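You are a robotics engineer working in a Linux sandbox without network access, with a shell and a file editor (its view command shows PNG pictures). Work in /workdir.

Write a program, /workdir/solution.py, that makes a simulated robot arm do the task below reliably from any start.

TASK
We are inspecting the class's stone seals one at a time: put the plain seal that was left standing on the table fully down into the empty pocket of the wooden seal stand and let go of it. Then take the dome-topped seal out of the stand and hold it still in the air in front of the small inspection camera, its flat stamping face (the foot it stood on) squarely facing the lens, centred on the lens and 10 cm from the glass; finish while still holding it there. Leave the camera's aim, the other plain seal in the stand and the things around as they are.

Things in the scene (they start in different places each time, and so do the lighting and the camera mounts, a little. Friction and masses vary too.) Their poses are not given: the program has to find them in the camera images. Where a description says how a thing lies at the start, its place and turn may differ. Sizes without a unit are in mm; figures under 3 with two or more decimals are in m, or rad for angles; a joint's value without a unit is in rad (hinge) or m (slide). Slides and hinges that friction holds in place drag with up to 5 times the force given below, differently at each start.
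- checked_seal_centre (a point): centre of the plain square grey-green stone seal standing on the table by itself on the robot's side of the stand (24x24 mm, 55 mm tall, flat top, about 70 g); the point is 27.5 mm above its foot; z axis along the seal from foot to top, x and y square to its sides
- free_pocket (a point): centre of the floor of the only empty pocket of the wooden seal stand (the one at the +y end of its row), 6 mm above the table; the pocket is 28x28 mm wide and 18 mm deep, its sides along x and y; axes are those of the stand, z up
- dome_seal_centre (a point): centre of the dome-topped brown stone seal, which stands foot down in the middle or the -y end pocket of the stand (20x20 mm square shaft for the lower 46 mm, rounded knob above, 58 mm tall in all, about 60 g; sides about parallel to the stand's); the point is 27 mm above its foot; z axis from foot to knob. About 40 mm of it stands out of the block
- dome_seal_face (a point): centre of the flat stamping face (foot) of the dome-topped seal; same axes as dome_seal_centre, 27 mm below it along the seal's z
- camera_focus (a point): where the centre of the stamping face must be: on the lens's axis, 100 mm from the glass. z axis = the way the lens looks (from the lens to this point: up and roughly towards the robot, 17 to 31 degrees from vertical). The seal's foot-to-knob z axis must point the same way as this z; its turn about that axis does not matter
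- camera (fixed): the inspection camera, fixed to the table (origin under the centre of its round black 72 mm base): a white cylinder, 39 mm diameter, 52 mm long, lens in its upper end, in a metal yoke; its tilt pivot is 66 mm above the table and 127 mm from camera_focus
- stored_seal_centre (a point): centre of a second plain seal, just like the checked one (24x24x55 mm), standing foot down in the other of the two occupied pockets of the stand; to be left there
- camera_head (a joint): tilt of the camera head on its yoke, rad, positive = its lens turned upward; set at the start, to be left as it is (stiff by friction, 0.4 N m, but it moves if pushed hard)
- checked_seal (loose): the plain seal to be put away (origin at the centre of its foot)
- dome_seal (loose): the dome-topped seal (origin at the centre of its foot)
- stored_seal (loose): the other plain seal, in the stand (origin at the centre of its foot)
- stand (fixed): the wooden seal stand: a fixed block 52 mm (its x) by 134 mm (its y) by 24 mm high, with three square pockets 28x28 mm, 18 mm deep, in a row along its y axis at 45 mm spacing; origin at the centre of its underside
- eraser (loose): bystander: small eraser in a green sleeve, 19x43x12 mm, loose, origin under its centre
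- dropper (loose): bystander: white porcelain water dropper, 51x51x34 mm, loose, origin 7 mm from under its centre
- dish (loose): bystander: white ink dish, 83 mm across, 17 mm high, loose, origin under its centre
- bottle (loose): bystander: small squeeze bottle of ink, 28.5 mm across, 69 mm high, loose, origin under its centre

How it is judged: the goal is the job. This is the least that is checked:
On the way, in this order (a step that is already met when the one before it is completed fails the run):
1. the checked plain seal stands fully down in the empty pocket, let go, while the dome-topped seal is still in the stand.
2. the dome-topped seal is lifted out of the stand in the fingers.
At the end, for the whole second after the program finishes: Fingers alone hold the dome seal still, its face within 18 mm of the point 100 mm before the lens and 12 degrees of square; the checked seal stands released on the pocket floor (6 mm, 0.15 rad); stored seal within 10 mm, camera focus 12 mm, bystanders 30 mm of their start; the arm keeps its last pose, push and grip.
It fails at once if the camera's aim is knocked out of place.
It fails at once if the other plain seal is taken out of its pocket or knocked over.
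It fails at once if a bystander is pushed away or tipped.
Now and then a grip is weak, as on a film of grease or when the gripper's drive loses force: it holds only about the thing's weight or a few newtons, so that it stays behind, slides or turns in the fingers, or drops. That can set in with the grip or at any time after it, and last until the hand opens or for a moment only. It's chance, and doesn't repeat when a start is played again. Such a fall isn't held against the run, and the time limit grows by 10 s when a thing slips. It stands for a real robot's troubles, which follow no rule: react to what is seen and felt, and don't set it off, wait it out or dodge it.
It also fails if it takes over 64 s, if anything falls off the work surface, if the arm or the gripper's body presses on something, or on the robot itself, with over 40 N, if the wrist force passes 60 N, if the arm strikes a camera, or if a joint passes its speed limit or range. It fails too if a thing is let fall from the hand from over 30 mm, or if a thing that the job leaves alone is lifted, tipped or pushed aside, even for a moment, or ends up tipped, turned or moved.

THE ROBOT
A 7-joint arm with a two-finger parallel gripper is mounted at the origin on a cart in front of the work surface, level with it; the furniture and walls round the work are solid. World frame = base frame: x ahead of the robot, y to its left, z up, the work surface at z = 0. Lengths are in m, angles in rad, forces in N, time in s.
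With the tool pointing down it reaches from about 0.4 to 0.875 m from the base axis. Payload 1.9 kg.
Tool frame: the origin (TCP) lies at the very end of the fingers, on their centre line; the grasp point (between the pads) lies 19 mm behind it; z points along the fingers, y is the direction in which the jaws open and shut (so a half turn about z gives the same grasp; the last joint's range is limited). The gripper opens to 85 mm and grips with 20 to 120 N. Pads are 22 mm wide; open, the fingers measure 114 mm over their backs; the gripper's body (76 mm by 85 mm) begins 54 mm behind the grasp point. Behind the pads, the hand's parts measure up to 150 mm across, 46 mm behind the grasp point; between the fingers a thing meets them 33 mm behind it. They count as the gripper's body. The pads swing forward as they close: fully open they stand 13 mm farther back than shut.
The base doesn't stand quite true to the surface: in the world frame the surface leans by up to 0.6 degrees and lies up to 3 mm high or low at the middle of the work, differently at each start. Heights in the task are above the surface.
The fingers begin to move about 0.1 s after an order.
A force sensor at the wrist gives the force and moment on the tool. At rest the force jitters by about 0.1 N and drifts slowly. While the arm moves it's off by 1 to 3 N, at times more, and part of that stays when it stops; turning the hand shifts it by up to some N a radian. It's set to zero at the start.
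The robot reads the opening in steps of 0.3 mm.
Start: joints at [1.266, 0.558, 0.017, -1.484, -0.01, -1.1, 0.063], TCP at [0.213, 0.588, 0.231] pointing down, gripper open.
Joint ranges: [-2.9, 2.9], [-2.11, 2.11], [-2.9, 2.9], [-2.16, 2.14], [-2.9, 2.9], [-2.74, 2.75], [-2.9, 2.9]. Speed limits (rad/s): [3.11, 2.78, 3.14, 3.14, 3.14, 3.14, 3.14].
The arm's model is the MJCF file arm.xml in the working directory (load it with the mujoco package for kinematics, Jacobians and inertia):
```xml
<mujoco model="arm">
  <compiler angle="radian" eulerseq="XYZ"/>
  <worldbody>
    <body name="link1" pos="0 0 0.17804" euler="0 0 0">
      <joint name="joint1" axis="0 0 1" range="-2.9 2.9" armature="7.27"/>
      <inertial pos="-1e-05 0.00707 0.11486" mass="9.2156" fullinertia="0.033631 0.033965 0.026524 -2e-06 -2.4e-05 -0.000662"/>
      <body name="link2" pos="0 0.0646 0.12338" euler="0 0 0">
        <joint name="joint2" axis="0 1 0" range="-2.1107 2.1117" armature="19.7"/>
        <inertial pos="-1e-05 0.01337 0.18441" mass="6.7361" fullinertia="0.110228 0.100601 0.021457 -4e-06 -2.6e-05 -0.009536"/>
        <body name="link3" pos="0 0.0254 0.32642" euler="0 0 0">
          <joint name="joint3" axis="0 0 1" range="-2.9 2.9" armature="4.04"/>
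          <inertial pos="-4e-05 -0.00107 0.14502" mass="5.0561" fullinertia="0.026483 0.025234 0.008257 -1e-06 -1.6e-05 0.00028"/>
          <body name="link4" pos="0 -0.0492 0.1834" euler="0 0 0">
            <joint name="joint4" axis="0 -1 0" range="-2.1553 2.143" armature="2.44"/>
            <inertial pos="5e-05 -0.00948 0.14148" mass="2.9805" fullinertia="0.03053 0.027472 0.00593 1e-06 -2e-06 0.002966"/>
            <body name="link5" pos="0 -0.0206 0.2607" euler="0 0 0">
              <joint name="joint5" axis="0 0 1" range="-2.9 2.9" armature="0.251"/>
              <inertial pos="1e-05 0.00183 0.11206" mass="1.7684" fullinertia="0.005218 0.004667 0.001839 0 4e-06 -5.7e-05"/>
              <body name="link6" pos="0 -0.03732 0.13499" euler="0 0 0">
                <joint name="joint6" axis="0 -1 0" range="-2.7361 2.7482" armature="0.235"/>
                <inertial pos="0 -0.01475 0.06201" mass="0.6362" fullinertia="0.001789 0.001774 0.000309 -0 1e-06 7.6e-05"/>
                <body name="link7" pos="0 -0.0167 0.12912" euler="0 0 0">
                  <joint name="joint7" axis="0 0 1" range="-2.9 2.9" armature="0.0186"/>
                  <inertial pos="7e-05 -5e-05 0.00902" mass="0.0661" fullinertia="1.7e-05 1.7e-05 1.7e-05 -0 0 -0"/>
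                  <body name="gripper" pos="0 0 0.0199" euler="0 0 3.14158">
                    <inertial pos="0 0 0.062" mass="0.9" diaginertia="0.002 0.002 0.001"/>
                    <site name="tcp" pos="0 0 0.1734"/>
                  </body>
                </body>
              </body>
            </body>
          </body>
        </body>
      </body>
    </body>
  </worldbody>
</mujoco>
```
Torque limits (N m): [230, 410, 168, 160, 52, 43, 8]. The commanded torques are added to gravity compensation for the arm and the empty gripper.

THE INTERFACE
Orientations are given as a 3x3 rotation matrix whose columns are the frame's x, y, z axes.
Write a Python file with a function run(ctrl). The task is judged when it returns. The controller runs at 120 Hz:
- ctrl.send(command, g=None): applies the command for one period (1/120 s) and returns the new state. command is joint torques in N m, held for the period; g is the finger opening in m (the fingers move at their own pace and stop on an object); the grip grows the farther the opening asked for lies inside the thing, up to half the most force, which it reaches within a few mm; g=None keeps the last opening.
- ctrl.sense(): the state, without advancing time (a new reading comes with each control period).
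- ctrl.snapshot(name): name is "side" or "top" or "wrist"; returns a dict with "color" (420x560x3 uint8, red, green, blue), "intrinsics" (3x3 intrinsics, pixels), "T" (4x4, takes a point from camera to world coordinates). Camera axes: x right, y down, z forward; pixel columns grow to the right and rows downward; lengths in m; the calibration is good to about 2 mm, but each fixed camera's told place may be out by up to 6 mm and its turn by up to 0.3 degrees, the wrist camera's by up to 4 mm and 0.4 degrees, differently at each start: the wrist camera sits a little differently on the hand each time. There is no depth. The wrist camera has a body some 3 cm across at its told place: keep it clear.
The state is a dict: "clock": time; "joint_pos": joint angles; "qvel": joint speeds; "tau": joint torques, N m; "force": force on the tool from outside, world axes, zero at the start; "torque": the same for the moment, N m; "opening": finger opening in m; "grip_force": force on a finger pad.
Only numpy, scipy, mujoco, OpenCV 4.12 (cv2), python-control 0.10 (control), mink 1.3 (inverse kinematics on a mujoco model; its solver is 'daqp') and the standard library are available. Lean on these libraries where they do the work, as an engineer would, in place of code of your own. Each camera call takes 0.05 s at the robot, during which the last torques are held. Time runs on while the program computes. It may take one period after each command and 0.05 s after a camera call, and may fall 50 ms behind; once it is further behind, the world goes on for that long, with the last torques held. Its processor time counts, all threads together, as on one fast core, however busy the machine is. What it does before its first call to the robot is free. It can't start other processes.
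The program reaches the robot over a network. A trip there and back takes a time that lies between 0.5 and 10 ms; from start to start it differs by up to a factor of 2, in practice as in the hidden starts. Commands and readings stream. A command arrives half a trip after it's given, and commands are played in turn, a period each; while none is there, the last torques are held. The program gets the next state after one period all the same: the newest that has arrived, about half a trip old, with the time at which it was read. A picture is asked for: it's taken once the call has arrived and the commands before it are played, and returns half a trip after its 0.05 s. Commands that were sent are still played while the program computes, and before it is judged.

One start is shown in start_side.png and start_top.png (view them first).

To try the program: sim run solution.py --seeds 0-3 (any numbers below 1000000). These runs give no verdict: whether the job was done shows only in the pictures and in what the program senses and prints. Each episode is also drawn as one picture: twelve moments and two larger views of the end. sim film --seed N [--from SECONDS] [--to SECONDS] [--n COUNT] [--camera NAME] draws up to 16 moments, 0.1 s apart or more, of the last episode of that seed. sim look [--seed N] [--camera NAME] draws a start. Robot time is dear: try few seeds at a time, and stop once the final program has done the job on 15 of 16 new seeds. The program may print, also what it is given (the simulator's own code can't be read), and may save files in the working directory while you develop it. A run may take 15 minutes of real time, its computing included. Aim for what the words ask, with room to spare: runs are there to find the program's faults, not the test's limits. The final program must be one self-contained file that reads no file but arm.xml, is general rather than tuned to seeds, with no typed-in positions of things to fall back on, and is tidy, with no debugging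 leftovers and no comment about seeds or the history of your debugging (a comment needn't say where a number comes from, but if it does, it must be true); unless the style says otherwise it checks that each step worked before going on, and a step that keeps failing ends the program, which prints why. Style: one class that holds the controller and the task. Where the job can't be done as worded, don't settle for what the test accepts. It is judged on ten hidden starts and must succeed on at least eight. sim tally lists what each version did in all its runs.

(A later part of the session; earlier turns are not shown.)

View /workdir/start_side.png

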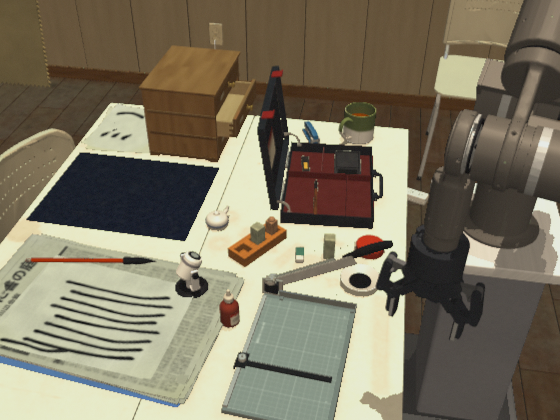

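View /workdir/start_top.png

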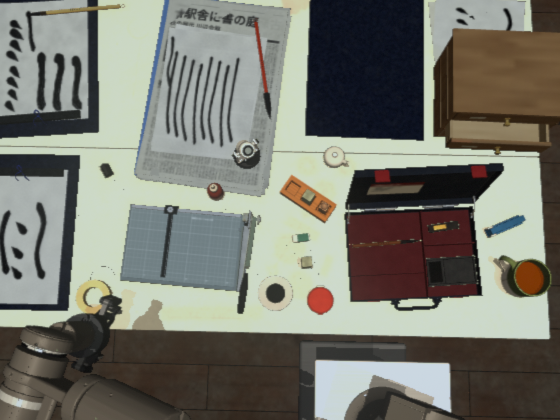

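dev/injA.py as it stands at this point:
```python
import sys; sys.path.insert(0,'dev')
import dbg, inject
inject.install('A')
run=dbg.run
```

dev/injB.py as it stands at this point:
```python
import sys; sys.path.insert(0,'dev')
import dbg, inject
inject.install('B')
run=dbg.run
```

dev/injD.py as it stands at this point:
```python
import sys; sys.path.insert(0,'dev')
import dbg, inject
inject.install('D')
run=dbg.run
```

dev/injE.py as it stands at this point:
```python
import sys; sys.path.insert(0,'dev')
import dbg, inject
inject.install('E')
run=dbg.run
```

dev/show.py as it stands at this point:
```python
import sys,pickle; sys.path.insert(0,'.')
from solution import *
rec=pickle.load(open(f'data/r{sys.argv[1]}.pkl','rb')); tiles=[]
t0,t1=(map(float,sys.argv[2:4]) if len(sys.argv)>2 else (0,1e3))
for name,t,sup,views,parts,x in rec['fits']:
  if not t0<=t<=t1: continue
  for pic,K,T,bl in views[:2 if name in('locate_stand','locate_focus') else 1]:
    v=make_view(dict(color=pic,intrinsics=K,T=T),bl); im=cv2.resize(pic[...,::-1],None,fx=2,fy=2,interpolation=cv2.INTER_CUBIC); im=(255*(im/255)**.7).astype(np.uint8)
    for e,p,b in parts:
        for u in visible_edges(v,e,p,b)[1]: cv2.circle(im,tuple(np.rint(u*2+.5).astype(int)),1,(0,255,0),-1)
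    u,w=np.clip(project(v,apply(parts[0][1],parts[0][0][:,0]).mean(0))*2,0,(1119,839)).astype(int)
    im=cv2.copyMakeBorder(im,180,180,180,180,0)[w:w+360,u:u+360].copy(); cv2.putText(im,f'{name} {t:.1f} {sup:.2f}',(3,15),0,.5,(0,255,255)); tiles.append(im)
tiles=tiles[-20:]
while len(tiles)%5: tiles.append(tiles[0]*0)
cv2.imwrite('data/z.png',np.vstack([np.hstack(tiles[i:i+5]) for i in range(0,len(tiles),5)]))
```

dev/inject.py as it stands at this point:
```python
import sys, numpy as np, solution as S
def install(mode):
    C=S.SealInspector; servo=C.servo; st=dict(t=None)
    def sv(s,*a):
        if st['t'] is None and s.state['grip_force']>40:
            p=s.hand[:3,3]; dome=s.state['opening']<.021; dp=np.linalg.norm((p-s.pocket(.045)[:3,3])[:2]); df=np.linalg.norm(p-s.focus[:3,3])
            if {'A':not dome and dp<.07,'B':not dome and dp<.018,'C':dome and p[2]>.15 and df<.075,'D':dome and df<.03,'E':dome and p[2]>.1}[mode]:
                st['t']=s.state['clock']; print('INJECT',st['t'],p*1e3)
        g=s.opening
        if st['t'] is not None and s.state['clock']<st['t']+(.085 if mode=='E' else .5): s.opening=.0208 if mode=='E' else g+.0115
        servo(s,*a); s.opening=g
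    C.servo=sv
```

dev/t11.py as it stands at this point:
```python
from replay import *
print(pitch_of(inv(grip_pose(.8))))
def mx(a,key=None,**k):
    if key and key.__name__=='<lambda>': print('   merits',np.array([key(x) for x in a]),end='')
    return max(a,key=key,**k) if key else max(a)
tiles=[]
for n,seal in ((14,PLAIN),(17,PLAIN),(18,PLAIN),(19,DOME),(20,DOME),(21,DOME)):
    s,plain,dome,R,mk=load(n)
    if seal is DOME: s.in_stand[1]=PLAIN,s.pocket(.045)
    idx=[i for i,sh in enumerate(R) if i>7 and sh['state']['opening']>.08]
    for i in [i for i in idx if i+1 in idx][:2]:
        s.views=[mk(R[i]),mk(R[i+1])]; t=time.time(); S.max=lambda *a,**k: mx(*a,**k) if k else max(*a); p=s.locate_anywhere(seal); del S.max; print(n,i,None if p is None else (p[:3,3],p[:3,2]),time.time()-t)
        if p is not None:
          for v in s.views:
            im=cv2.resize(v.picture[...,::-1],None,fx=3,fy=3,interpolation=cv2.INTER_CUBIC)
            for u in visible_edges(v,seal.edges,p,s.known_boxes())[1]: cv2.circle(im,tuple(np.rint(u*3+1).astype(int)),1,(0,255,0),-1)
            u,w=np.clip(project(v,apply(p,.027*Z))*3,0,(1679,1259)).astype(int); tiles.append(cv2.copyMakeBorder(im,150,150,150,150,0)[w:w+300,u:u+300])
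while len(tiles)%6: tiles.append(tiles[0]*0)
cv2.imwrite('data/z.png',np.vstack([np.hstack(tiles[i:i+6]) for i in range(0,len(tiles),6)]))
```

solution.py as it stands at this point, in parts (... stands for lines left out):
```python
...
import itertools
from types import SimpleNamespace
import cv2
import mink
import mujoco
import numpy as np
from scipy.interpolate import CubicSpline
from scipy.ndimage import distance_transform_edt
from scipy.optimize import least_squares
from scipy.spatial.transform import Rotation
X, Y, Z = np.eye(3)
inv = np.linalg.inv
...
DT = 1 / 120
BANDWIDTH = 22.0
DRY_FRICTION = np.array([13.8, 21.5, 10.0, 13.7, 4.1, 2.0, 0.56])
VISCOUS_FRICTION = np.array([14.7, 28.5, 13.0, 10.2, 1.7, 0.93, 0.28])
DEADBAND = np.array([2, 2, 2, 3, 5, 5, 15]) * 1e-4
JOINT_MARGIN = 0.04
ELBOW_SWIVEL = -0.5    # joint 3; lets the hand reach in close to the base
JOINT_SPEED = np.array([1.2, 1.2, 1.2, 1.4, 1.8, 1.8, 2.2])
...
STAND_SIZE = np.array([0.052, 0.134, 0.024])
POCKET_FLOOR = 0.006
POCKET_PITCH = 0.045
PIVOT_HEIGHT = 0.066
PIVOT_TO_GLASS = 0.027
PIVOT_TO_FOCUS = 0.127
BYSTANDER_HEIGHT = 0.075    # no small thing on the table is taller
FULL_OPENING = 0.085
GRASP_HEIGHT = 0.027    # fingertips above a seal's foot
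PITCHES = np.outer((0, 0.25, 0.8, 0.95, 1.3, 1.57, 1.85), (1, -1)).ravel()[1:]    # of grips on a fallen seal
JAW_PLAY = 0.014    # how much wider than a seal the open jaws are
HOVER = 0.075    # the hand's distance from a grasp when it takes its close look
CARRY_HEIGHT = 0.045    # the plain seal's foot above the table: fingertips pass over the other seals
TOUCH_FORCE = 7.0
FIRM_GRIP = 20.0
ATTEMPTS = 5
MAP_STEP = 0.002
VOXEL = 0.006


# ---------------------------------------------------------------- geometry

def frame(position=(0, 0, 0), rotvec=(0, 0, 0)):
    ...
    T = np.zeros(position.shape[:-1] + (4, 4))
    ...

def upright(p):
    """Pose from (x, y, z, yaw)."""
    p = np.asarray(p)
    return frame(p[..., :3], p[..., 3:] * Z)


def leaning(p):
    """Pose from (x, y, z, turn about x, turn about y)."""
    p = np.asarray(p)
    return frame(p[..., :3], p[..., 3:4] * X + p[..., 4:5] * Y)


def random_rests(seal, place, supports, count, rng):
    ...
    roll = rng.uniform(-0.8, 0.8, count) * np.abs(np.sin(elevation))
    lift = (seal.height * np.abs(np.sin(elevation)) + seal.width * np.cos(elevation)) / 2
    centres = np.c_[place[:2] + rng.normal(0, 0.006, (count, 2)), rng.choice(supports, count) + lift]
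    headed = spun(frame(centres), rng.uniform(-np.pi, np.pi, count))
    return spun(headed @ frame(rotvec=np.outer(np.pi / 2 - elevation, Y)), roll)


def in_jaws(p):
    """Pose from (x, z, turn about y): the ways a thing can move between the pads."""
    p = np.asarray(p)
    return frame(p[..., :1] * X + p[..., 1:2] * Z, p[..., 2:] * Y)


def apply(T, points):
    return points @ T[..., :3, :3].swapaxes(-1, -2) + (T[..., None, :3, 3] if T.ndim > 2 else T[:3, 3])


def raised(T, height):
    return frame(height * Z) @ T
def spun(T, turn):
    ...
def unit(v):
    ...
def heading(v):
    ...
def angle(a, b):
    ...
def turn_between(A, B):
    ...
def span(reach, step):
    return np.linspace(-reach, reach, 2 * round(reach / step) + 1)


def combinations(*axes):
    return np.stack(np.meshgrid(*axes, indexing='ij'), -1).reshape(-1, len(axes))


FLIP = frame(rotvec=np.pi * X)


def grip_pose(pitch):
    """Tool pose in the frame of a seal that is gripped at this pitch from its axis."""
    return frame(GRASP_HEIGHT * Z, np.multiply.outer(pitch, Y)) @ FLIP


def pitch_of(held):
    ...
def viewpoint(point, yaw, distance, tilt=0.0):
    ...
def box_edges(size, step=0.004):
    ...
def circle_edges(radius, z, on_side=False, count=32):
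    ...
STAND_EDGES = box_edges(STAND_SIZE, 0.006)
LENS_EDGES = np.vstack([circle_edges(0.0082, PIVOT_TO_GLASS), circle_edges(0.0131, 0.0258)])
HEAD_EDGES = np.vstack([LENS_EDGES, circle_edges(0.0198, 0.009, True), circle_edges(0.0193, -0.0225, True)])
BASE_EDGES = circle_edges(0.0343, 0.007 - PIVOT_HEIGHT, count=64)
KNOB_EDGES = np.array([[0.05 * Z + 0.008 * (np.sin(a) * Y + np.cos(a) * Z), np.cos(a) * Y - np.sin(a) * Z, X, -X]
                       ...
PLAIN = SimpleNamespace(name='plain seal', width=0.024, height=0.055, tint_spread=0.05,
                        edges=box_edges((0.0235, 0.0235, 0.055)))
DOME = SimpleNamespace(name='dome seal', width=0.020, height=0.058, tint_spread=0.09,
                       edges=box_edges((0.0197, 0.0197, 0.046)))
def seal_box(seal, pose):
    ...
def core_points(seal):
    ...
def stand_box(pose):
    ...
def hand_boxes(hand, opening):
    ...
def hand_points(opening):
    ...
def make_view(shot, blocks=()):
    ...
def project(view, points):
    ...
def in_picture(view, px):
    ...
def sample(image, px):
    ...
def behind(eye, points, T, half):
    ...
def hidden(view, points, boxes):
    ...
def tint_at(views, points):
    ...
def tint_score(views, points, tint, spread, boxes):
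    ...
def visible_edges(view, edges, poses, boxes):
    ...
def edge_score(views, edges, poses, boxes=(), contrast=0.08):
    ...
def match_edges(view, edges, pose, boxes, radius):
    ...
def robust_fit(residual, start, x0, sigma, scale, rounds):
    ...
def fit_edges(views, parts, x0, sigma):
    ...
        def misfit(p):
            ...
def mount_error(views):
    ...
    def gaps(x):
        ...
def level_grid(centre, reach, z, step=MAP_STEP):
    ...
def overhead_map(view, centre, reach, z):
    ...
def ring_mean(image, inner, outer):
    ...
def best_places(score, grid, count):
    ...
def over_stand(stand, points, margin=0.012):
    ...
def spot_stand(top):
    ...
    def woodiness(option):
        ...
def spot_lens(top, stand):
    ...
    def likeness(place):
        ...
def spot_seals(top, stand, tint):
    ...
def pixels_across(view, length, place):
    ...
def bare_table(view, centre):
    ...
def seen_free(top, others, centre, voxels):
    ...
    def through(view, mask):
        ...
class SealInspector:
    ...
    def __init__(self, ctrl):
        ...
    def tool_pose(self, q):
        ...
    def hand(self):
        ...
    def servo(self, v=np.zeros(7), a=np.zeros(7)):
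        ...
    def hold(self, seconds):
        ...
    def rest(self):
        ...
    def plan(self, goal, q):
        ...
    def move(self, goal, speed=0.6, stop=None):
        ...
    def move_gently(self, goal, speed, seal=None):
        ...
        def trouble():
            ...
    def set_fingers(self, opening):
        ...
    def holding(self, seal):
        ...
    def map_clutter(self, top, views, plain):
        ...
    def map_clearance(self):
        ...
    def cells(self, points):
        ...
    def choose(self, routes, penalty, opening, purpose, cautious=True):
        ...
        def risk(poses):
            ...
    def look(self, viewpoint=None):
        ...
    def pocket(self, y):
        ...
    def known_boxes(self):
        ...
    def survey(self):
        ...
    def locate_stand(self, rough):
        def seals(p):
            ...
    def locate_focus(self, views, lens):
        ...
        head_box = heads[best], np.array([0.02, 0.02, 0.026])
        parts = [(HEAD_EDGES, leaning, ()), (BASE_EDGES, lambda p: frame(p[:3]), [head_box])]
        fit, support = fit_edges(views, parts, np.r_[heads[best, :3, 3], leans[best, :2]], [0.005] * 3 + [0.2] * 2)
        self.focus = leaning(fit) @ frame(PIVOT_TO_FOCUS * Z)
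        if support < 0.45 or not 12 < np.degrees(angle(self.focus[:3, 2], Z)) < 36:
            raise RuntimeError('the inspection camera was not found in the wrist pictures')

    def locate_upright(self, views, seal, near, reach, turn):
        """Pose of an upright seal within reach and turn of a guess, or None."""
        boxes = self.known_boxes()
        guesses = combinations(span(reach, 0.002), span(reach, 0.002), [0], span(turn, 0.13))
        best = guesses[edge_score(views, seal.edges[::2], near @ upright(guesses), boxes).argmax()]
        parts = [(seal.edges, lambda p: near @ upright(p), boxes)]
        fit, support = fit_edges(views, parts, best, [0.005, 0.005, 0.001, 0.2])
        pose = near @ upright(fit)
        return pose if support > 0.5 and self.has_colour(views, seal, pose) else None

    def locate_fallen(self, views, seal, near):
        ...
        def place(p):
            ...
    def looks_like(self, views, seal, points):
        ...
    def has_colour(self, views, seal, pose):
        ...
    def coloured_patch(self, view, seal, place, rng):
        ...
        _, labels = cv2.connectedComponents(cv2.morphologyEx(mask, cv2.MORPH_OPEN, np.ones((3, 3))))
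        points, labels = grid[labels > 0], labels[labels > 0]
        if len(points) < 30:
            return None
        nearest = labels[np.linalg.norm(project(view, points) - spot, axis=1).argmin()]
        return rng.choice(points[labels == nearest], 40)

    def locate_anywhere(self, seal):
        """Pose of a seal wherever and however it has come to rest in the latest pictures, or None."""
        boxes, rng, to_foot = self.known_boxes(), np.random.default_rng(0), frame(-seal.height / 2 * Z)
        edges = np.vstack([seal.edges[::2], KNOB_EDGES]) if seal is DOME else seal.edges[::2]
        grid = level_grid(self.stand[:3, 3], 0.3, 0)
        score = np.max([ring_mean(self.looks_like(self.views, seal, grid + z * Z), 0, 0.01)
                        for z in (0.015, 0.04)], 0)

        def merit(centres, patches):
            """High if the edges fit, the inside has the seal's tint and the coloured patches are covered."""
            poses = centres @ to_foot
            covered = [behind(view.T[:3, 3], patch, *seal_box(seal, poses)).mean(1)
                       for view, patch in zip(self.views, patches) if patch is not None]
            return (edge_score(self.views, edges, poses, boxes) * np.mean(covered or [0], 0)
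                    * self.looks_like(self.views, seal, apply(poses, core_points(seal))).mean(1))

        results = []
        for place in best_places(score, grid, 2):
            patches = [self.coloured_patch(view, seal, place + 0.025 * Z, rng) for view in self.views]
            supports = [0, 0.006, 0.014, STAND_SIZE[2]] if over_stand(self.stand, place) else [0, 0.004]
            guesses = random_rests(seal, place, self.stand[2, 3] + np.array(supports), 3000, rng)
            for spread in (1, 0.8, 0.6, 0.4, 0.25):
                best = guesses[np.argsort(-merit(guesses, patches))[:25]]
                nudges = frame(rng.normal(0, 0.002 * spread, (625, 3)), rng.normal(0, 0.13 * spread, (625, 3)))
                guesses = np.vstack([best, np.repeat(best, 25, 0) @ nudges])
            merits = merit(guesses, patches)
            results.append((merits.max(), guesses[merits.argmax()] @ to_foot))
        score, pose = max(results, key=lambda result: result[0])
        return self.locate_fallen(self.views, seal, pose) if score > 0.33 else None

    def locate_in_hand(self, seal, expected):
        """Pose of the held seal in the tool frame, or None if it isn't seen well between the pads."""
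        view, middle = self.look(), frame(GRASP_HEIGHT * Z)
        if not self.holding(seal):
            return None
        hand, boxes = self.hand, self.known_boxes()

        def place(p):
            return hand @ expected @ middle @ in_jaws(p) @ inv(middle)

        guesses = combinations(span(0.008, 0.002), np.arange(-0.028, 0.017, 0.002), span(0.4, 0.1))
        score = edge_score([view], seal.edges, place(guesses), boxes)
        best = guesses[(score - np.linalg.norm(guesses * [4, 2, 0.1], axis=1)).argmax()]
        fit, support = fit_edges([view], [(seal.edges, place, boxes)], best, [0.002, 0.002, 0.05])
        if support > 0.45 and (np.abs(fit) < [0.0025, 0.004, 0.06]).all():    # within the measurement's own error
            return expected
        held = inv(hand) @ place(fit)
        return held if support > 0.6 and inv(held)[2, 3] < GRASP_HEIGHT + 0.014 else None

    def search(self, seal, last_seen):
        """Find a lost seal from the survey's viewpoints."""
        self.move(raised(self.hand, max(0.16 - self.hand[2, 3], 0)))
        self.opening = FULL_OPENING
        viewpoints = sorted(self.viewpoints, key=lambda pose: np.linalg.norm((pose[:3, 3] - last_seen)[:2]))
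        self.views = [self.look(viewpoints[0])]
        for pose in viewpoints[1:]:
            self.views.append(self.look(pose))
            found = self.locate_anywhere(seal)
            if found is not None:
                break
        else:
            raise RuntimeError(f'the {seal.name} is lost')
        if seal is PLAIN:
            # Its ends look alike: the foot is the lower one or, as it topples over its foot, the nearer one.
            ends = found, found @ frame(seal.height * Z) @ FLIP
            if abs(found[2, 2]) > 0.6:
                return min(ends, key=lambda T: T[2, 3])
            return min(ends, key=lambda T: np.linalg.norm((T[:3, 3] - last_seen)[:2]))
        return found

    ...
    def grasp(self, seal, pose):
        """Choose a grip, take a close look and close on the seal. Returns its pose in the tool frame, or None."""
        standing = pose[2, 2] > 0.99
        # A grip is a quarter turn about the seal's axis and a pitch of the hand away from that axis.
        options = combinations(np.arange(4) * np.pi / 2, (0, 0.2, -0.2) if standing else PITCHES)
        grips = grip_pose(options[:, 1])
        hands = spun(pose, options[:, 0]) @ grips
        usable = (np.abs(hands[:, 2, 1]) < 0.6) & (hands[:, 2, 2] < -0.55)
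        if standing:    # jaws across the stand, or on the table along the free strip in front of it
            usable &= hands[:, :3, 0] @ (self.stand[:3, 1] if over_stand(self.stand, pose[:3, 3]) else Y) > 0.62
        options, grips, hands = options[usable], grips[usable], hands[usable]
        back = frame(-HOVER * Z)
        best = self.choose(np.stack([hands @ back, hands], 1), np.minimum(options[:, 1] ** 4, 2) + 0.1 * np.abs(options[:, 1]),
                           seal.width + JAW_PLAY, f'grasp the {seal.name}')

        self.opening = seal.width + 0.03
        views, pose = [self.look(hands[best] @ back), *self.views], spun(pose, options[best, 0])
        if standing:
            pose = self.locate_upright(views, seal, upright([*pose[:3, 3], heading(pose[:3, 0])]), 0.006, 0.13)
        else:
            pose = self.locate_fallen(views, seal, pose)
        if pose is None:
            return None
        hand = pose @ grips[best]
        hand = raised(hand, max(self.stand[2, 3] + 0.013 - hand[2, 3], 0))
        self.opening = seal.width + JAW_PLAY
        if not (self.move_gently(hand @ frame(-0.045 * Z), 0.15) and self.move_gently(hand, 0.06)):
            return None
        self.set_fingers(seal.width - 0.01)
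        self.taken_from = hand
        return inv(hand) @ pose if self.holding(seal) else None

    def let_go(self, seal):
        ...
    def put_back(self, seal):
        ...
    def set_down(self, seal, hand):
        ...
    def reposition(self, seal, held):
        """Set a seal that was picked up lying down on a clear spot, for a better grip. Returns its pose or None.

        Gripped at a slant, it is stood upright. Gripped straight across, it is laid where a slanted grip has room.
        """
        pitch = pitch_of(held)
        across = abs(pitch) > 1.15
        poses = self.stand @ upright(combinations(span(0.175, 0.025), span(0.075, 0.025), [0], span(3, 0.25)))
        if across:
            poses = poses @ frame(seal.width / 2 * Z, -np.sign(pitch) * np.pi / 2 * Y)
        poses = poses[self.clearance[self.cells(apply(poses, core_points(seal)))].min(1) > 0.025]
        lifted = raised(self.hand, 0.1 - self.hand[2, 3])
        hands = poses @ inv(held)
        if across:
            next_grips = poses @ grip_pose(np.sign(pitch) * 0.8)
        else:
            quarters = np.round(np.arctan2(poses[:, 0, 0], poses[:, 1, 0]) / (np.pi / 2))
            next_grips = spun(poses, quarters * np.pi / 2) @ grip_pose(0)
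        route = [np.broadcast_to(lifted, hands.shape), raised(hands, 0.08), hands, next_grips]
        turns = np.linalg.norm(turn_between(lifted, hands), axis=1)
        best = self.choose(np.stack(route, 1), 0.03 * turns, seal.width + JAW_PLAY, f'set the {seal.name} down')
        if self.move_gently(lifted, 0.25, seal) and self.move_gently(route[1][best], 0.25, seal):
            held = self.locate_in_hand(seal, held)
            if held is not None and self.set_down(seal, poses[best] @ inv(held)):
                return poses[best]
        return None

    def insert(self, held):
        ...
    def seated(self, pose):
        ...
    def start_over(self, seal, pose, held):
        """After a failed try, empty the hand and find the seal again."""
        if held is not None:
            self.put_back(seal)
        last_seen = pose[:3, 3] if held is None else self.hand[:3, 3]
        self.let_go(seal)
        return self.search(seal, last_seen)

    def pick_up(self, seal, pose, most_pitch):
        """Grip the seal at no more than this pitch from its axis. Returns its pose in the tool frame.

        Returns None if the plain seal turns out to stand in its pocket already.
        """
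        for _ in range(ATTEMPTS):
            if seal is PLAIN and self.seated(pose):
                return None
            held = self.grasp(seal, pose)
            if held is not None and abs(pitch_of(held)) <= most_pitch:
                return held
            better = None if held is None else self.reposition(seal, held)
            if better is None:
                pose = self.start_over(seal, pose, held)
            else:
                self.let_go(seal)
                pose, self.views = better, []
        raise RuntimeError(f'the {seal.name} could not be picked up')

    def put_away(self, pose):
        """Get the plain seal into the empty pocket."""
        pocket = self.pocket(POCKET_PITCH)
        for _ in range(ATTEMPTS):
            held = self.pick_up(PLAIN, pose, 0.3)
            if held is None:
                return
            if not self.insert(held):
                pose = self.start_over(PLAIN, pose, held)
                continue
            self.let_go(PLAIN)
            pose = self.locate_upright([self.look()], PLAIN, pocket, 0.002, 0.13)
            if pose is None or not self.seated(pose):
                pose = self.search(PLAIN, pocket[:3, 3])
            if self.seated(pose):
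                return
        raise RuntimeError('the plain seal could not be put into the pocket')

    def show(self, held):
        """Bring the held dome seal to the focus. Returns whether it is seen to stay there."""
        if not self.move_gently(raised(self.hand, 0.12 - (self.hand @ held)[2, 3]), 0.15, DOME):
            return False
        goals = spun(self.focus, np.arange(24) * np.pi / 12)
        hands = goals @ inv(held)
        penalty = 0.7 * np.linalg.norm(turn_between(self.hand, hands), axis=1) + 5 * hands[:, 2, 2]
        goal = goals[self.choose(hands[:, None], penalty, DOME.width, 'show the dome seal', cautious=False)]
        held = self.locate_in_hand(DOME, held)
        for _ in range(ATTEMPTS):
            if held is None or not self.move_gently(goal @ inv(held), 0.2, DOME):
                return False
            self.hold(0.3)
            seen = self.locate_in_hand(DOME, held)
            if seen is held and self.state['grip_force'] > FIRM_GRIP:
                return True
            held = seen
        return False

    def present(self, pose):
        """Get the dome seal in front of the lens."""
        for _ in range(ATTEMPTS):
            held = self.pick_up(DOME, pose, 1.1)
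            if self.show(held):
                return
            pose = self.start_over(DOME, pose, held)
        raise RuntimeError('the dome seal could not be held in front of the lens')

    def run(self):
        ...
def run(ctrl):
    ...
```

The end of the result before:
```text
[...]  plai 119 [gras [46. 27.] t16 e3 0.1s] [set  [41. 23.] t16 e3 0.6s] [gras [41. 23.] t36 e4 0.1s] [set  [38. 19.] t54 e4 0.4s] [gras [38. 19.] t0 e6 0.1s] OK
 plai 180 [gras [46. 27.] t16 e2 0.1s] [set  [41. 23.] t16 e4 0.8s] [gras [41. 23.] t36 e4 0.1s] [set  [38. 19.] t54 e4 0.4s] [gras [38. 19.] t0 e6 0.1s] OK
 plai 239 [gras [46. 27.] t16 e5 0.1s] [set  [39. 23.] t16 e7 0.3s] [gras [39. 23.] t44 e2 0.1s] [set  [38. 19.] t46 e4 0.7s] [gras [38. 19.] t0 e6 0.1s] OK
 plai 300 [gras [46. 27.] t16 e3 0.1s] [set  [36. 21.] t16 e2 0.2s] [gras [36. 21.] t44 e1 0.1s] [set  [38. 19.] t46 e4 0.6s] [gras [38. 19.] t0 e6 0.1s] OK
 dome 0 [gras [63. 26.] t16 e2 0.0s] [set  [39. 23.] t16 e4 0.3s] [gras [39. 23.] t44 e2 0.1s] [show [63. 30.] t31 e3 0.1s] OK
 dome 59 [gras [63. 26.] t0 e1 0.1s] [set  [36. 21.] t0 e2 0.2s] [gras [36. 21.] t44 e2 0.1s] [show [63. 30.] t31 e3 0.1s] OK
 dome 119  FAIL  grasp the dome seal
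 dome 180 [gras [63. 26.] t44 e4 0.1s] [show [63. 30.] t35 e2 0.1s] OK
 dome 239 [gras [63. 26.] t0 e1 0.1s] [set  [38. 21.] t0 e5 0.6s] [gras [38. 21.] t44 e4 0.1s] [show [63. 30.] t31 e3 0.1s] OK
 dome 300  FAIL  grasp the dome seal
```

```bash
cd /workdir; python - <<'E'
s=open('solution.py').read()
def rep(a,b):
    global s
    assert a in s,a
    s=s.replace(a,b)
rep("raised(hands, 0.08), hands, next_grips]","raised(hands, 0.08), hands,\n                 next_grips @ frame(-HOVER * Z), next_grips]")
rep("""        best = self.choose(np.stack([hands @ back, hands], 1), np.minimum(options[:, 1] ** 4, 2) + 0.1 * np.abs(options[:, 1]),
                           seal.width""","""        pitches = np.abs(options[:, 1])
        penalty = 0.1 * pitches + np.minimum(pitches, 1) ** 4 + 10 * (pitches > ACROSS)
        best = self.choose(np.stack([hands @ back, hands], 1), penalty, seal.width""")
rep("abs(pitch) > 1.15","abs(pitch) > ACROSS"); rep("self.pick_up(DOME, pose, 1.1)","self.pick_up(DOME, pose, ACROSS)")
rep("JAW_PLAY = ","ACROSS = 1.15    # a grip at more pitch than this only serves to move a seal to a better place\nJAW_PLAY = ")
open('solution.py','w').write(s)
E
python dev/t9.py | grep -c OK
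sed -i "s/(.085 if mode=='E' else .5): s.opening=.0208 if mode=='E' else g+.0115/(.06 if mode=='E' else .2): s.opening=.0205 if mode=='E' else g+.0115/" dev/inject.py
F="grep -v -e drawn -e printed -e set_fingers -e mount -e locate_stand -e locate_fallen -e start_over -e locate_any -e locate_focus"
(sim run dev/injA.py --seeds 6; sim run dev/injB.py --seeds 9; sim run dev/injD.py --seeds 11;  sim run dev/injE.py --seeds 12) | $F | awk '/^seed/{p=0;print} /peaks/{print} /INJECT/{p=1} p' | cut -c1-150
```

```text
24
seed 6: ran (60.65 s, 3.04 s of it while the program computed)
  peaks (forces smoothed over 0.04 s; joint_speed as a share of its limit): {'wrist_N': 19.34, 'joint_speed': 0.68}
    INJECT 14.1417 [547.  233.5  72.5]
    14.8 move_gently False [-4.7 -3.   0. ]
    14.8 insert False 
    14.8 put_back None 
    18.4 search [534.2 267.4  14.8] z[86. 50.  5.] h96 
    18.4 choose 9 
    24.1 grasp [26.   0.  -7.4] z[-96.  -0.  28.] h180 
    24.3 choose 132 
    26.1 locate_in_hand [26.   0.  -7.4] z[-96.  -0.  28.] h180  sup 0.63 fit [-0.9  2.2  3.5]
    29.0 move_gently False [-0.   0.1  6.1]
    29.0 reposition [507.9 186.6  12.5] z[12. 99.  0.] h-97 
    29.8 choose 0 
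    33.7 grasp [17.5 -0.  20.6] z[-72.   0. -70.] h0 
    33.9 choose 15 
    37.0 locate_in_hand [19.9 -0.  15.5] z[-77.   0. -63.] h0  sup 0.77 fit [  3.    1.8 -85.1]
    39.6 move_gently False [-0.1  0.2  8.3]
    39.6 reposition [406.9 207.2   0.5] z[  0.   0. 100.] h17 
    40.4 choose 0 
    41.9 locate_upright [403.1 205.8   1.3] z[  0.   0. 100.] h110  sup 0.97
    44.1 grasp [ 0. -0. 27.] z[  -0.    0. -100.] h0 
    44.8 locate_in_hand [ 0. -0. 27.] z[  -0.    0. -100.] h0  sup 0.96 fit [-0.6 -0.2 18.3]
    47.2 locate_in_hand [ 0. -0. 27.] z[  -0.    0. -100.] h0  sup 0.96 fit [-0.5 -0.2 19.1]
    48.0 locate_in_hand [ 0. -0. 27.] z[  -0.    0. -100.] h0  sup 0.93 fit [-0.6 -0.3 17.5]
    51.1 move_gently False [0.1 0.2 3.9]
    51.1 insert True 
    52.1 locate_upright [616.9 241.    6.9] z[  0.   0. 100.] h65  sup 0.83
    52.2 choose 2 
    52.9 locate_upright [598.4 199.4   5.6] z[  0.   0. 100.] h63  sup 0.84
    55.1 grasp [-5.4  0.  26.5] z[ 20.   0. -98.] h-0 
    56.6 choose 7 
    56.7 locate_in_hand [-5.4  0.  26.5] z[ 20.   0. -98.] h-0  sup 0.87 fit [-0.9 -3.2 12.1]
    58.4 locate_in_hand [-7.6  0.  30.3] z[ 21.   0. -98.] h0  sup 0.90 fit [-1.1 -4.2 11.6]
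    59.1 locate_in_hand [-7.6  0.  30.3] z[ 21.   0. -98.] h0  sup 0.87 fit [0.1 0.6 2.5]
    59.1 show True 
    Done: the plain seal is in the pocket and the dome seal is held at the focus.
    saved 22
1 run
seed 9: ran (42.8 s, 2.38 s of it while the program computed)
  peaks (forces smoothed over 0.04 s; joint_speed as a share of its limit): {'wrist_N': 24.21, 'joint_speed': 0.68}
    INJECT 14.4 [529.6 248.9  70.1]
    15.0 move_gently False [-1.4  0.5  0.2]
    15.0 insert False 
    19.8 move_gently False [ 0.2  0.1 20.2]
    19.8 put_back None 
    23.5 search [360.1 255.7  -0.3] z[  3.   1. 100.] h172 
    23.5 choose 2 
    25.2 locate_upright [360.8 255.9  -1.3] z[  0.   0. 100.] h81  sup 0.84
    27.4 grasp [-5.4  0.  26.5] z[ 20.   0. -98.] h-0 
    28.2 locate_in_hand [-5.4  0.  26.5] z[ 20.   0. -98.] h-0  sup 0.72 fit [-1.1 -1.9 12.2]
    30.7 locate_in_hand [-5.4  0.  26.5] z[ 20.   0. -98.] h-0  sup 0.72 fit [-1.1 -2.  11.1]
    33.9 move_gently False [0.2 0.1 4. ]
    33.9 insert True 
    34.9 locate_upright [547.4 247.2   2.9] z[  0.   0. 100.] h87  sup 0.80
    35.0 choose 0 
    35.6 locate_upright [545.9 204.    3.3] z[  0.   0. 100.] h91  sup 0.91
    37.8 grasp [ 0.  0. 27.] z[  -0.    0. -100.] h-0 
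    39.3 choose 5 
    39.4 locate_in_hand [ 0.  0. 27.] z[  -0.    0. -100.] h-0  sup 0.87 fit [-1.8 -2.3 19.5]
    41.3 locate_in_hand [ 0.  0. 27.] z[  -0.    0. -100.] h-0  sup 0.90 fit [-1.7 -2.4 20.2]
    41.3 show True 
    Done: the plain seal is in the pocket and the dome seal is held at the focus.
    saved 23
1 run
seed 11: ran (74.37 s, 3.92 s of it while the program computed)
  peaks (forces smoothed over 0.04 s; joint_speed as a share of its limit): {'wrist_N': 21.16, 'joint_speed': 0.68}
seed 12: ran (26.97 s, 1.99 s of it while the program computed)
  peaks (forces smoothed over 0.04 s; joint_speed as a share of its limit): {'wrist_N': 20.43, 'joint_speed': 0.68}
    INJECT 22.225 [502.  147.4 101. ]
    22.9 choose 6 
    23.0 locate_in_hand [ 5.7 -0.  37.1] z[-22.   0. -98.] h0  sup 0.72 fit [ -2.3 -10.5 -20.3]
    25.6 locate_in_hand [ 5.7 -0.  37.1] z[-22.   0. -98.] h0  sup 0.72 fit [-0.2 -0.3 -3.2]
    25.6 show True 
    Done: the plain seal is in the pocket and the dome seal is held at the focus.
    saved 25
1 run
```

```bash
cd /workdir; python - <<'E'
import pickle,numpy as np
np.set_printoptions(precision=3,suppress=True,linewidth=200)
r=pickle.load(open(f'data/r24.pkl','rb'))
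for f in r['fits']: print(f[0],round(f[1],1),round(f[2],2),f[4][0][1][:3,3],f[4][0][1][:3,2],f[5] if f[0]=='locate_in_hand' else '')
L=np.array(r['log']); k=np.r_[True,(np.abs(np.diff(L[:,13]))>0)|((L[1:,12]>20)!=(L[:-1,12]>20))]; print(L[k][:,[0,11,12,13]].T)
E
python dev/show.py 24 8 80; sim tally | tail -5
```

View /workdir/data/z.png

```text
locate_stand 7.6 0.96 [ 0.493  0.227 -0.004] [0. 0. 1.] 
locate_focus 7.7 0.97 [0.66  0.357 0.063] [-0.371 -0.269  0.889] 
locate_upright 7.7 0.94 [0.493 0.229 0.002] [0. 0. 1.] 
locate_upright 8.0 0.88 [ 0.377  0.2   -0.005] [0. 0. 1.] 
locate_upright 9.3 0.85 [ 0.377  0.2   -0.005] [0. 0. 1.] 
locate_in_hand 12.2 0.95 [0.378 0.199 0.04 ] [-0.013  0.02   1.   ] [-0.001 -0.001  0.025]
locate_in_hand 14.0 0.96 [0.476 0.278 0.041] [0.014 0.021 1.   ] [-0.001 -0.001  0.026]
locate_in_hand 14.8 0.96 [0.516 0.264 0.041] [0.013 0.019 1.   ] [-0.001 -0.001  0.023]
locate_upright 18.9 0.93 [0.517 0.265 0.003] [0. 0. 1.] 
locate_upright 19.7 0.89 [0.493 0.229 0.001] [0. 0. 1.] 
locate_in_hand 23.6 0.91 [0.492 0.228 0.119] [0.007 0.007 1.   ] [-0.    -0.001  0.011]
locate_in_hand 25.5 0.76 [0.614 0.322 0.174] [-0.375 -0.254  0.892] [-0.001 -0.002  0.014]
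locate_in_hand 26.2 0.73 [0.614 0.322 0.174] [-0.375 -0.255  0.891] [-0.001 -0.002  0.014]
locate_in_hand 26.9 0.76 [0.614 0.322 0.174] [-0.375 -0.255  0.891] [-0.001 -0.002  0.014]
locate_in_hand 27.6 0.76 [0.614 0.322 0.174] [-0.375 -0.255  0.891] [-0.001 -0.002  0.014]
locate_in_hand 28.4 0.78 [0.614 0.322 0.174] [-0.375 -0.255  0.891] [-0.001 -0.002  0.014]
locate_fallen 38.5 0.65 [ 0.501  0.237 -0.   ] [-0.184 -0.237  0.954] 
locate_fallen 41.8 0.61 [ 0.501  0.237 -0.001] [-0.178 -0.205  0.962] 
locate_in_hand 45.7 0.59 [0.494 0.229 0.121] [0.011 0.013 1.   ] [ 0.001  0.003 -0.292]
locate_fallen 54.5 0.93 [0.206 0.245 0.006] [ 0.547 -0.341  0.764] 
locate_fallen 57.0 0.79 [0.205 0.246 0.005] [ 0.547 -0.357  0.757] 
locate_fallen 64.9 0.95 [0.206 0.251 0.006] [ 0.512 -0.475  0.716] 
locate_fallen 66.7 0.53 [0.207 0.251 0.008] [ 0.509 -0.486  0.711] 
locate_fallen 72.9 0.91 [0.206 0.253 0.006] [ 0.48  -0.561  0.674] 
[[ 0.308  8.442  9.292 11.175 11.375 17.908 18.017 19.033 19.75  21.642 21.85  22.133 34.483 35.783 38.542 41.8   43.692 43.9   49.325 49.433 50.617 54.458 57.017 58.917 59.267 60.675 64.942 66.675
  68.542 68.892 70.3  ]
 [ 0.085  0.085  0.054  0.038  0.023  0.023  0.025  0.038  0.05   0.034  0.019  0.02   0.02   0.034  0.085  0.05   0.034  0.019  0.019  0.02   0.034  0.085  0.05   0.034  0.01   0.034  0.085  0.05
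   0.034  0.01   0.034]
 [ 0.     0.     0.     0.    20.117 58.847  0.     0.     0.     0.    56.334 16.62  11.752  0.     0.     0.     0.    59.233 58.554  4.231  0.     0.     0.     0.     0.     0.     0.     0.
   0.     0.     0.   ]
 [ 0.085  0.054  0.038  0.014  0.014  0.038  0.038  0.05   0.034  0.01   0.01   0.01   0.034  0.085  0.05   0.034  0.01   0.01   0.034  0.034  0.085  0.05   0.034  0.01   0.034  0.085  0.05   0.034
   0.01   0.034  0.085]]
version 10, dev/injB.py: 2 runs, on seeds 9; peak wrist force 45 N, highest fall 11 mm, largest shift of a thing to be left alone 0 mm
version 11, dev/injC.py: 1 runs, on seeds 10; peak wrist force 19 N, highest fall 117 mm, largest shift of a thing to be left alone 0 mm
version 12, dev/injD.py: 2 runs, on seeds 11; peak wrist force 24 N, highest fall 112 mm, largest shift of a thing to be left alone 0 mm
version 13, dev/injE.py: 2 runs, on seeds 12; peak wrist force 32 N, highest fall 66 mm, largest shift of a thing to be left alone 0 mm
The program as it stands hasn't run.
```

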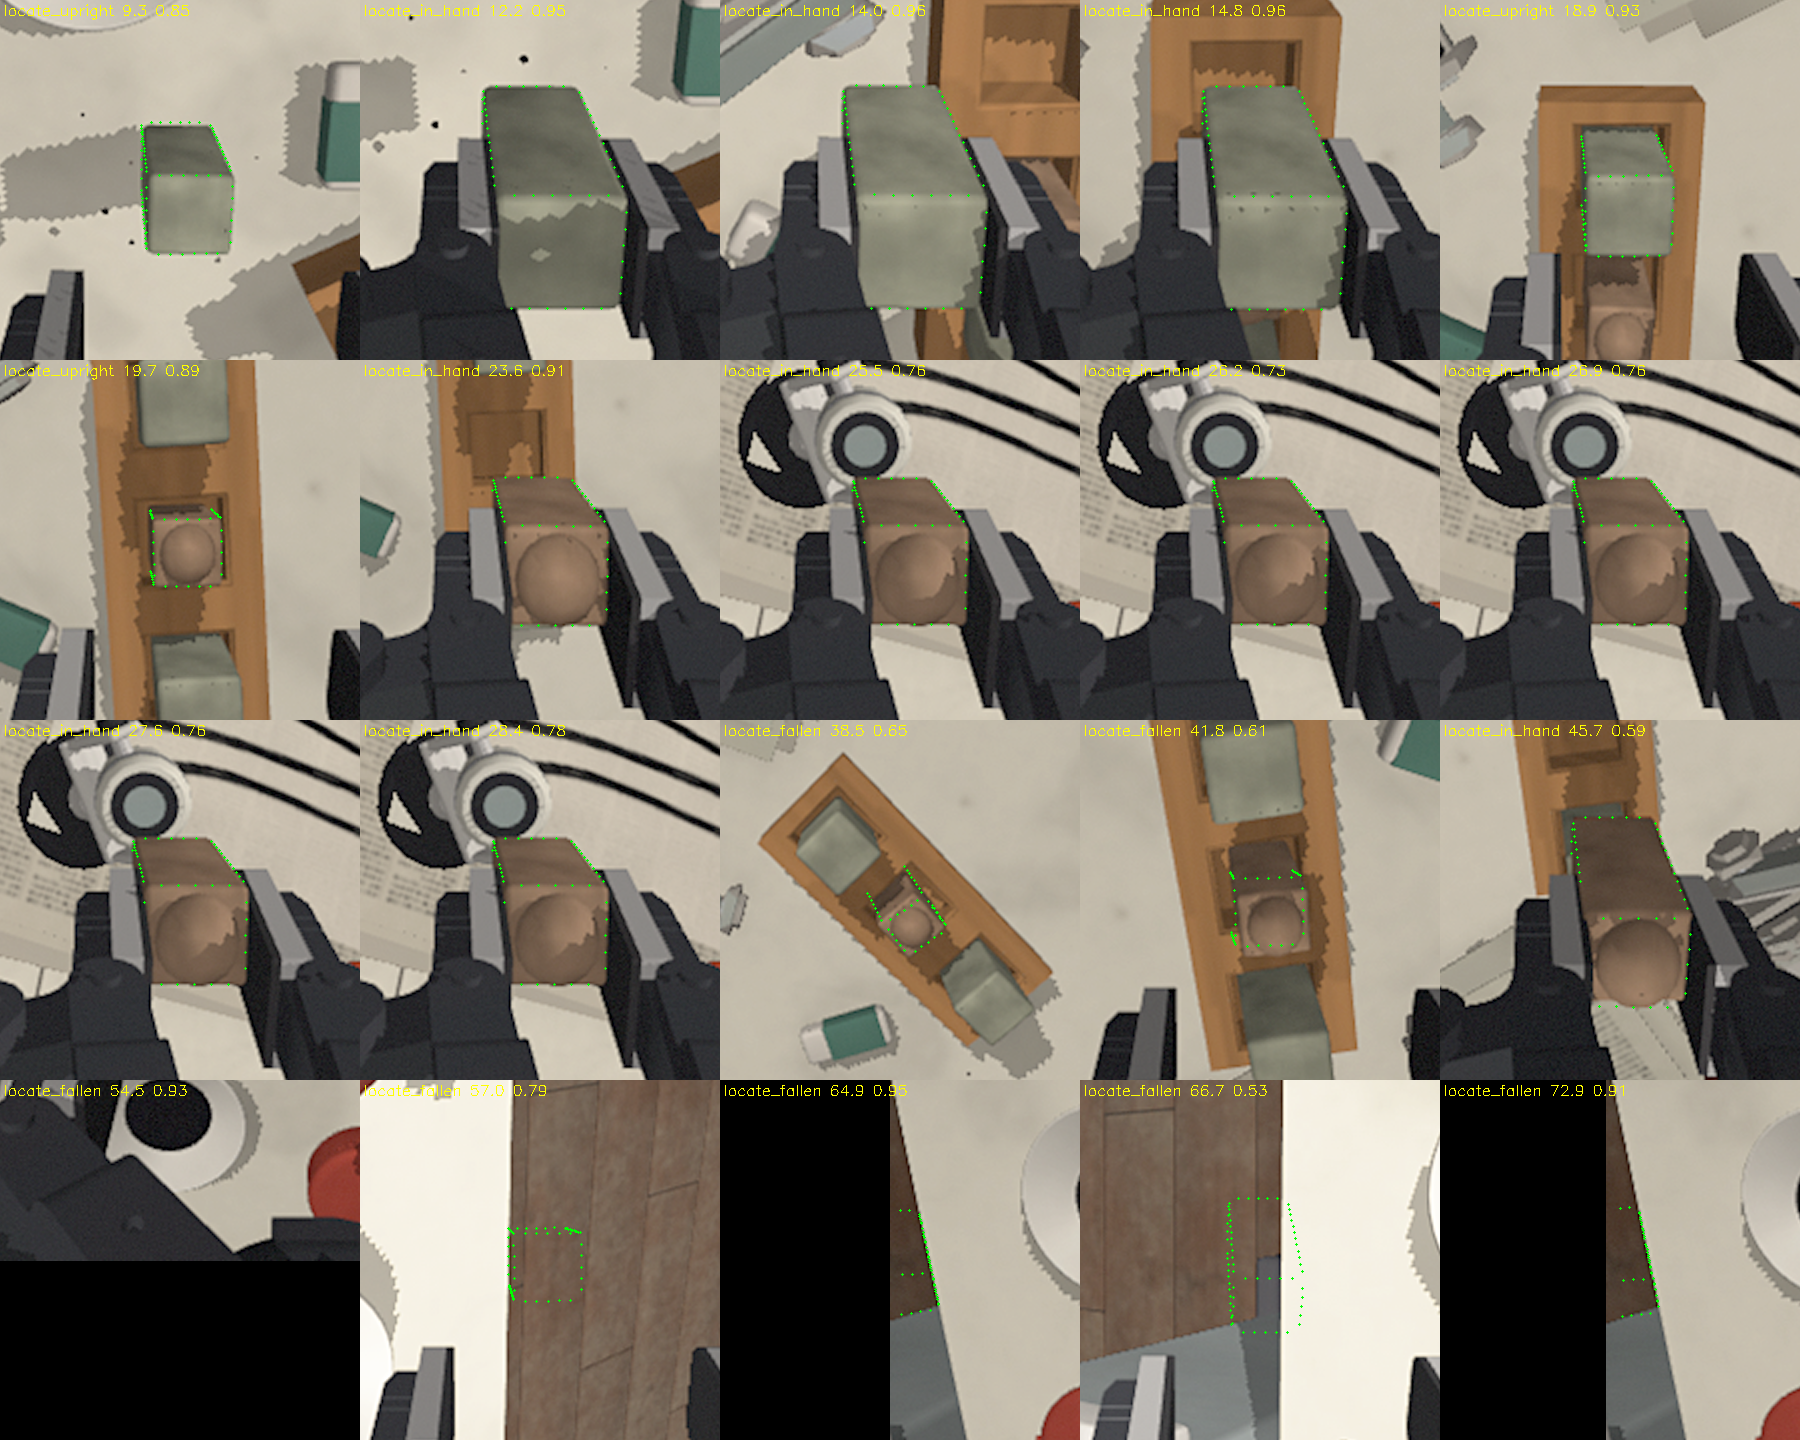

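```bash
cd /workdir; python - <<'E'
s=open('solution.py').read()
def rep(a,b):
    global s
    assert a in s,a
    s=s.replace(a,b)
def cut(a,b,new):
    global s
    i=s.index(a); j=s.index(b,i); s=s[:i]+new+s[j:]
rep("FIRM_GRIP = 20.0\n","")
cut("def in_jaws(p):","def apply(",'''def in_jaws(p):
    """Pose from (x, y, z, turn about y), the way a thing can turn between the pads."""
    p = np.asarray(p)
    return frame(p[..., :3], p[..., 3:] * Y)


''')
cut("    def locate_in_hand","    def search",'''    def measure_slip(self, seal, expected):
        """How far the held seal is from its expected pose, as in_jaws parameters, and their edge support."""
        view, boxes = self.look(), self.known_boxes()
        pinch = self.hand @ expected @ PINCH

        def place(p):
            return pinch @ in_jaws(p) @ inv(PINCH)

        guesses = combinations(span(0.008, 0.002), [0], np.arange(-0.028, 0.017, 0.002), span(0.4, 0.1))
        score = edge_score([view], seal.edges, place(guesses), boxes)
        best = guesses[(score - np.linalg.norm(guesses * [4, 0, 2, 0.1], axis=1)).argmax()]
        slip, support = fit_edges([view], [(seal.edges, place, boxes)], best, [0.002, 0.0005, 0.002, 0.05])
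        return slip * [1, 0, 1, 1], support * self.holding(seal)    # the jaws centre it along y

    def locate_in_hand(self, seal, expected):
        """Pose of the held seal in the tool frame, or None if it isn't seen well between the pads."""
        slip, support = self.measure_slip(seal, expected)
        if support > 0.45 and (np.abs(slip) < SLIP_UNCERTAINTY).all():
            return expected
        held = expected @ PINCH @ in_jaws(slip) @ inv(PINCH)
        return held if support > 0.6 and inv(held)[2, 3] < GRASP_HEIGHT + 0.014 else None

    def stays_put(self, seal, held):
        """Whether two pictures show the seal where expected in the fingers, and not creeping."""
        first, support = self.measure_slip(seal, held)
        grip = self.state['grip_force']
        self.hold(0.3)
        second, later_support = self.measure_slip(seal, held)
        return (min(support, later_support) > 0.45 and self.state['grip_force'] > 0.7 * grip
                and (np.abs(second) < 1.5 * SLIP_UNCERTAINTY).all()
                and (np.abs(second - first) < 0.4 * SLIP_UNCERTAINTY).all())

''')
rep("FLIP = frame(rotvec=np.pi * X)\n","FLIP = frame(rotvec=np.pi * X)\nPINCH = frame(GRASP_HEIGHT * Z)\n")
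rep("ATTEMPTS = 5","SLIP_UNCERTAINTY = np.array([0.0025, 0.001, 0.0045, 0.06])    # of a pose seen in the jaws\nATTEMPTS = 5")
cut("        held = self.locate_in_hand(DOME, held)\n        for _","    def present",'''        for _ in range(ATTEMPTS):
            held = self.locate_in_hand(DOME, held)
            if held is None or not self.move_gently(goal @ inv(held), 0.2, DOME):
                return False
            if self.stays_put(DOME, held):
                return True
        return False

''')
rep("def locate_upright(self, views, seal, near, reach, turn):","def locate_upright(self, views, seal, near, reach, turn, least_support=0.5):")
rep("        return pose if support > 0.5 and self.has_colour(views, seal, pose)","        return pose if support > least_support and self.has_colour(views, seal, pose)")
rep("def locate_anywhere(self, seal):","def locate_anywhere(self, seal, last_seen):")
rep("wherever and however it has come to rest in the latest pictures, or None.","however it has come to rest near where it was last seen, or None.")
rep("grid = level_grid(self.stand[:3, 3], 0.3, 0)\n        score","grid = level_grid(last_seen, 0.2, 0)\n        score")
rep("self.locate_anywhere(seal)","self.locate_anywhere(seal, last_seen)")
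rep("np.mean(covered or [0], 0)","np.sum(covered, 0) / max(len(covered), 2)")
rep("""            for spread in (1, 0.8, 0.6, 0.4, 0.25):""","""            pockets = np.array([self.pocket(y) for y in span(POCKET_PITCH, POCKET_PITCH)]) @ inv(to_foot)
            seats = upright(combinations(span(0.004, 0.002), span(0.004, 0.002), [0], span(0.15, 0.15)))
            guesses = np.vstack([guesses, *(pockets[:, None] @ seats)])
            for spread in (1, 0.8, 0.6, 0.4, 0.25):""")
rep("score > 0.33","score > 0.45")
rep("""        self.let_go(seal)
        return self.search(seal, last_seen)
""","""        self.let_go(seal)
        if pose[2, 2] > 0.99 and np.linalg.norm((last_seen - pose[:3, 3])[:2]) < 0.02:
            self.views = [self.look()]
            still_there = self.locate_upright(self.views, seal, levelled(pose), 0.008, 0.26, least_support=0.75)
            if still_there is not None:
                return still_there
        return self.search(seal, last_seen)
""")
rep("upright([*pose[:3, 3], heading(pose[:3, 0])])","levelled(pose)")
rep("def leaning(p):",'''def levelled(T):
    return upright([*T[:3, 3], heading(T[:3, 0])])


def leaning(p):''')
open('solution.py','w').write(s)
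E
sed -i 's/p=s.locate_anywhere(seal)/p=s.locate_anywhere(seal,s.pocket(.045)[:3,3])/; s/(21,DOME))/(21,DOME),(24,DOME),(23,PLAIN))/; s/(17,PLAIN),//' dev/t11.py; python dev/t11.py
```

View /workdir/data/z.png

```text
0.8
   merits [0.819 0.141]14 8 (array([ 0.354,  0.25 , -0.   ]), array([0.021, 0.006, 1.   ])) 1.3188180923461914
   merits [0.847 0.525]18 12 (array([0.558, 0.213, 0.049]), array([-0.198,  0.895, -0.4  ])) 1.3210699558258057
   merits [0.909 0.   ]19 14 (array([0.652, 0.256, 0.011]), array([ 0.91 , -0.411, -0.047])) 1.1236588954925537
   merits [0.93 0.  ]20 15 (array([0.594, 0.298, 0.012]), array([-0.245, -0.964, -0.105])) 1.2745251655578613
   merits [0.712 0.   ]21 12 (array([0.504, 0.148, 0.015]), array([-0.424, -0.243,  0.873])) 1.229844093322754
   merits [0.701 0.   ]21 15 (array([0.505, 0.148, 0.013]), array([-0.432, -0.268,  0.861])) 1.3053736686706543
   merits [0.696 0.691]24 19 (array([0.501, 0.236, 0.004]), array([-0.233, -0.229,  0.945])) 1.5256226062774658
   merits [0.714 0.725]24 23 (array([0.495, 0.228, 0.001]), array([-0.025,  0.002,  1.   ])) 1.203486680984497
   merits [0.736 0.052]23 9 (array([ 0.36 ,  0.256, -0.   ]), array([0.027, 0.007, 1.   ])) 0.948857307434082
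```

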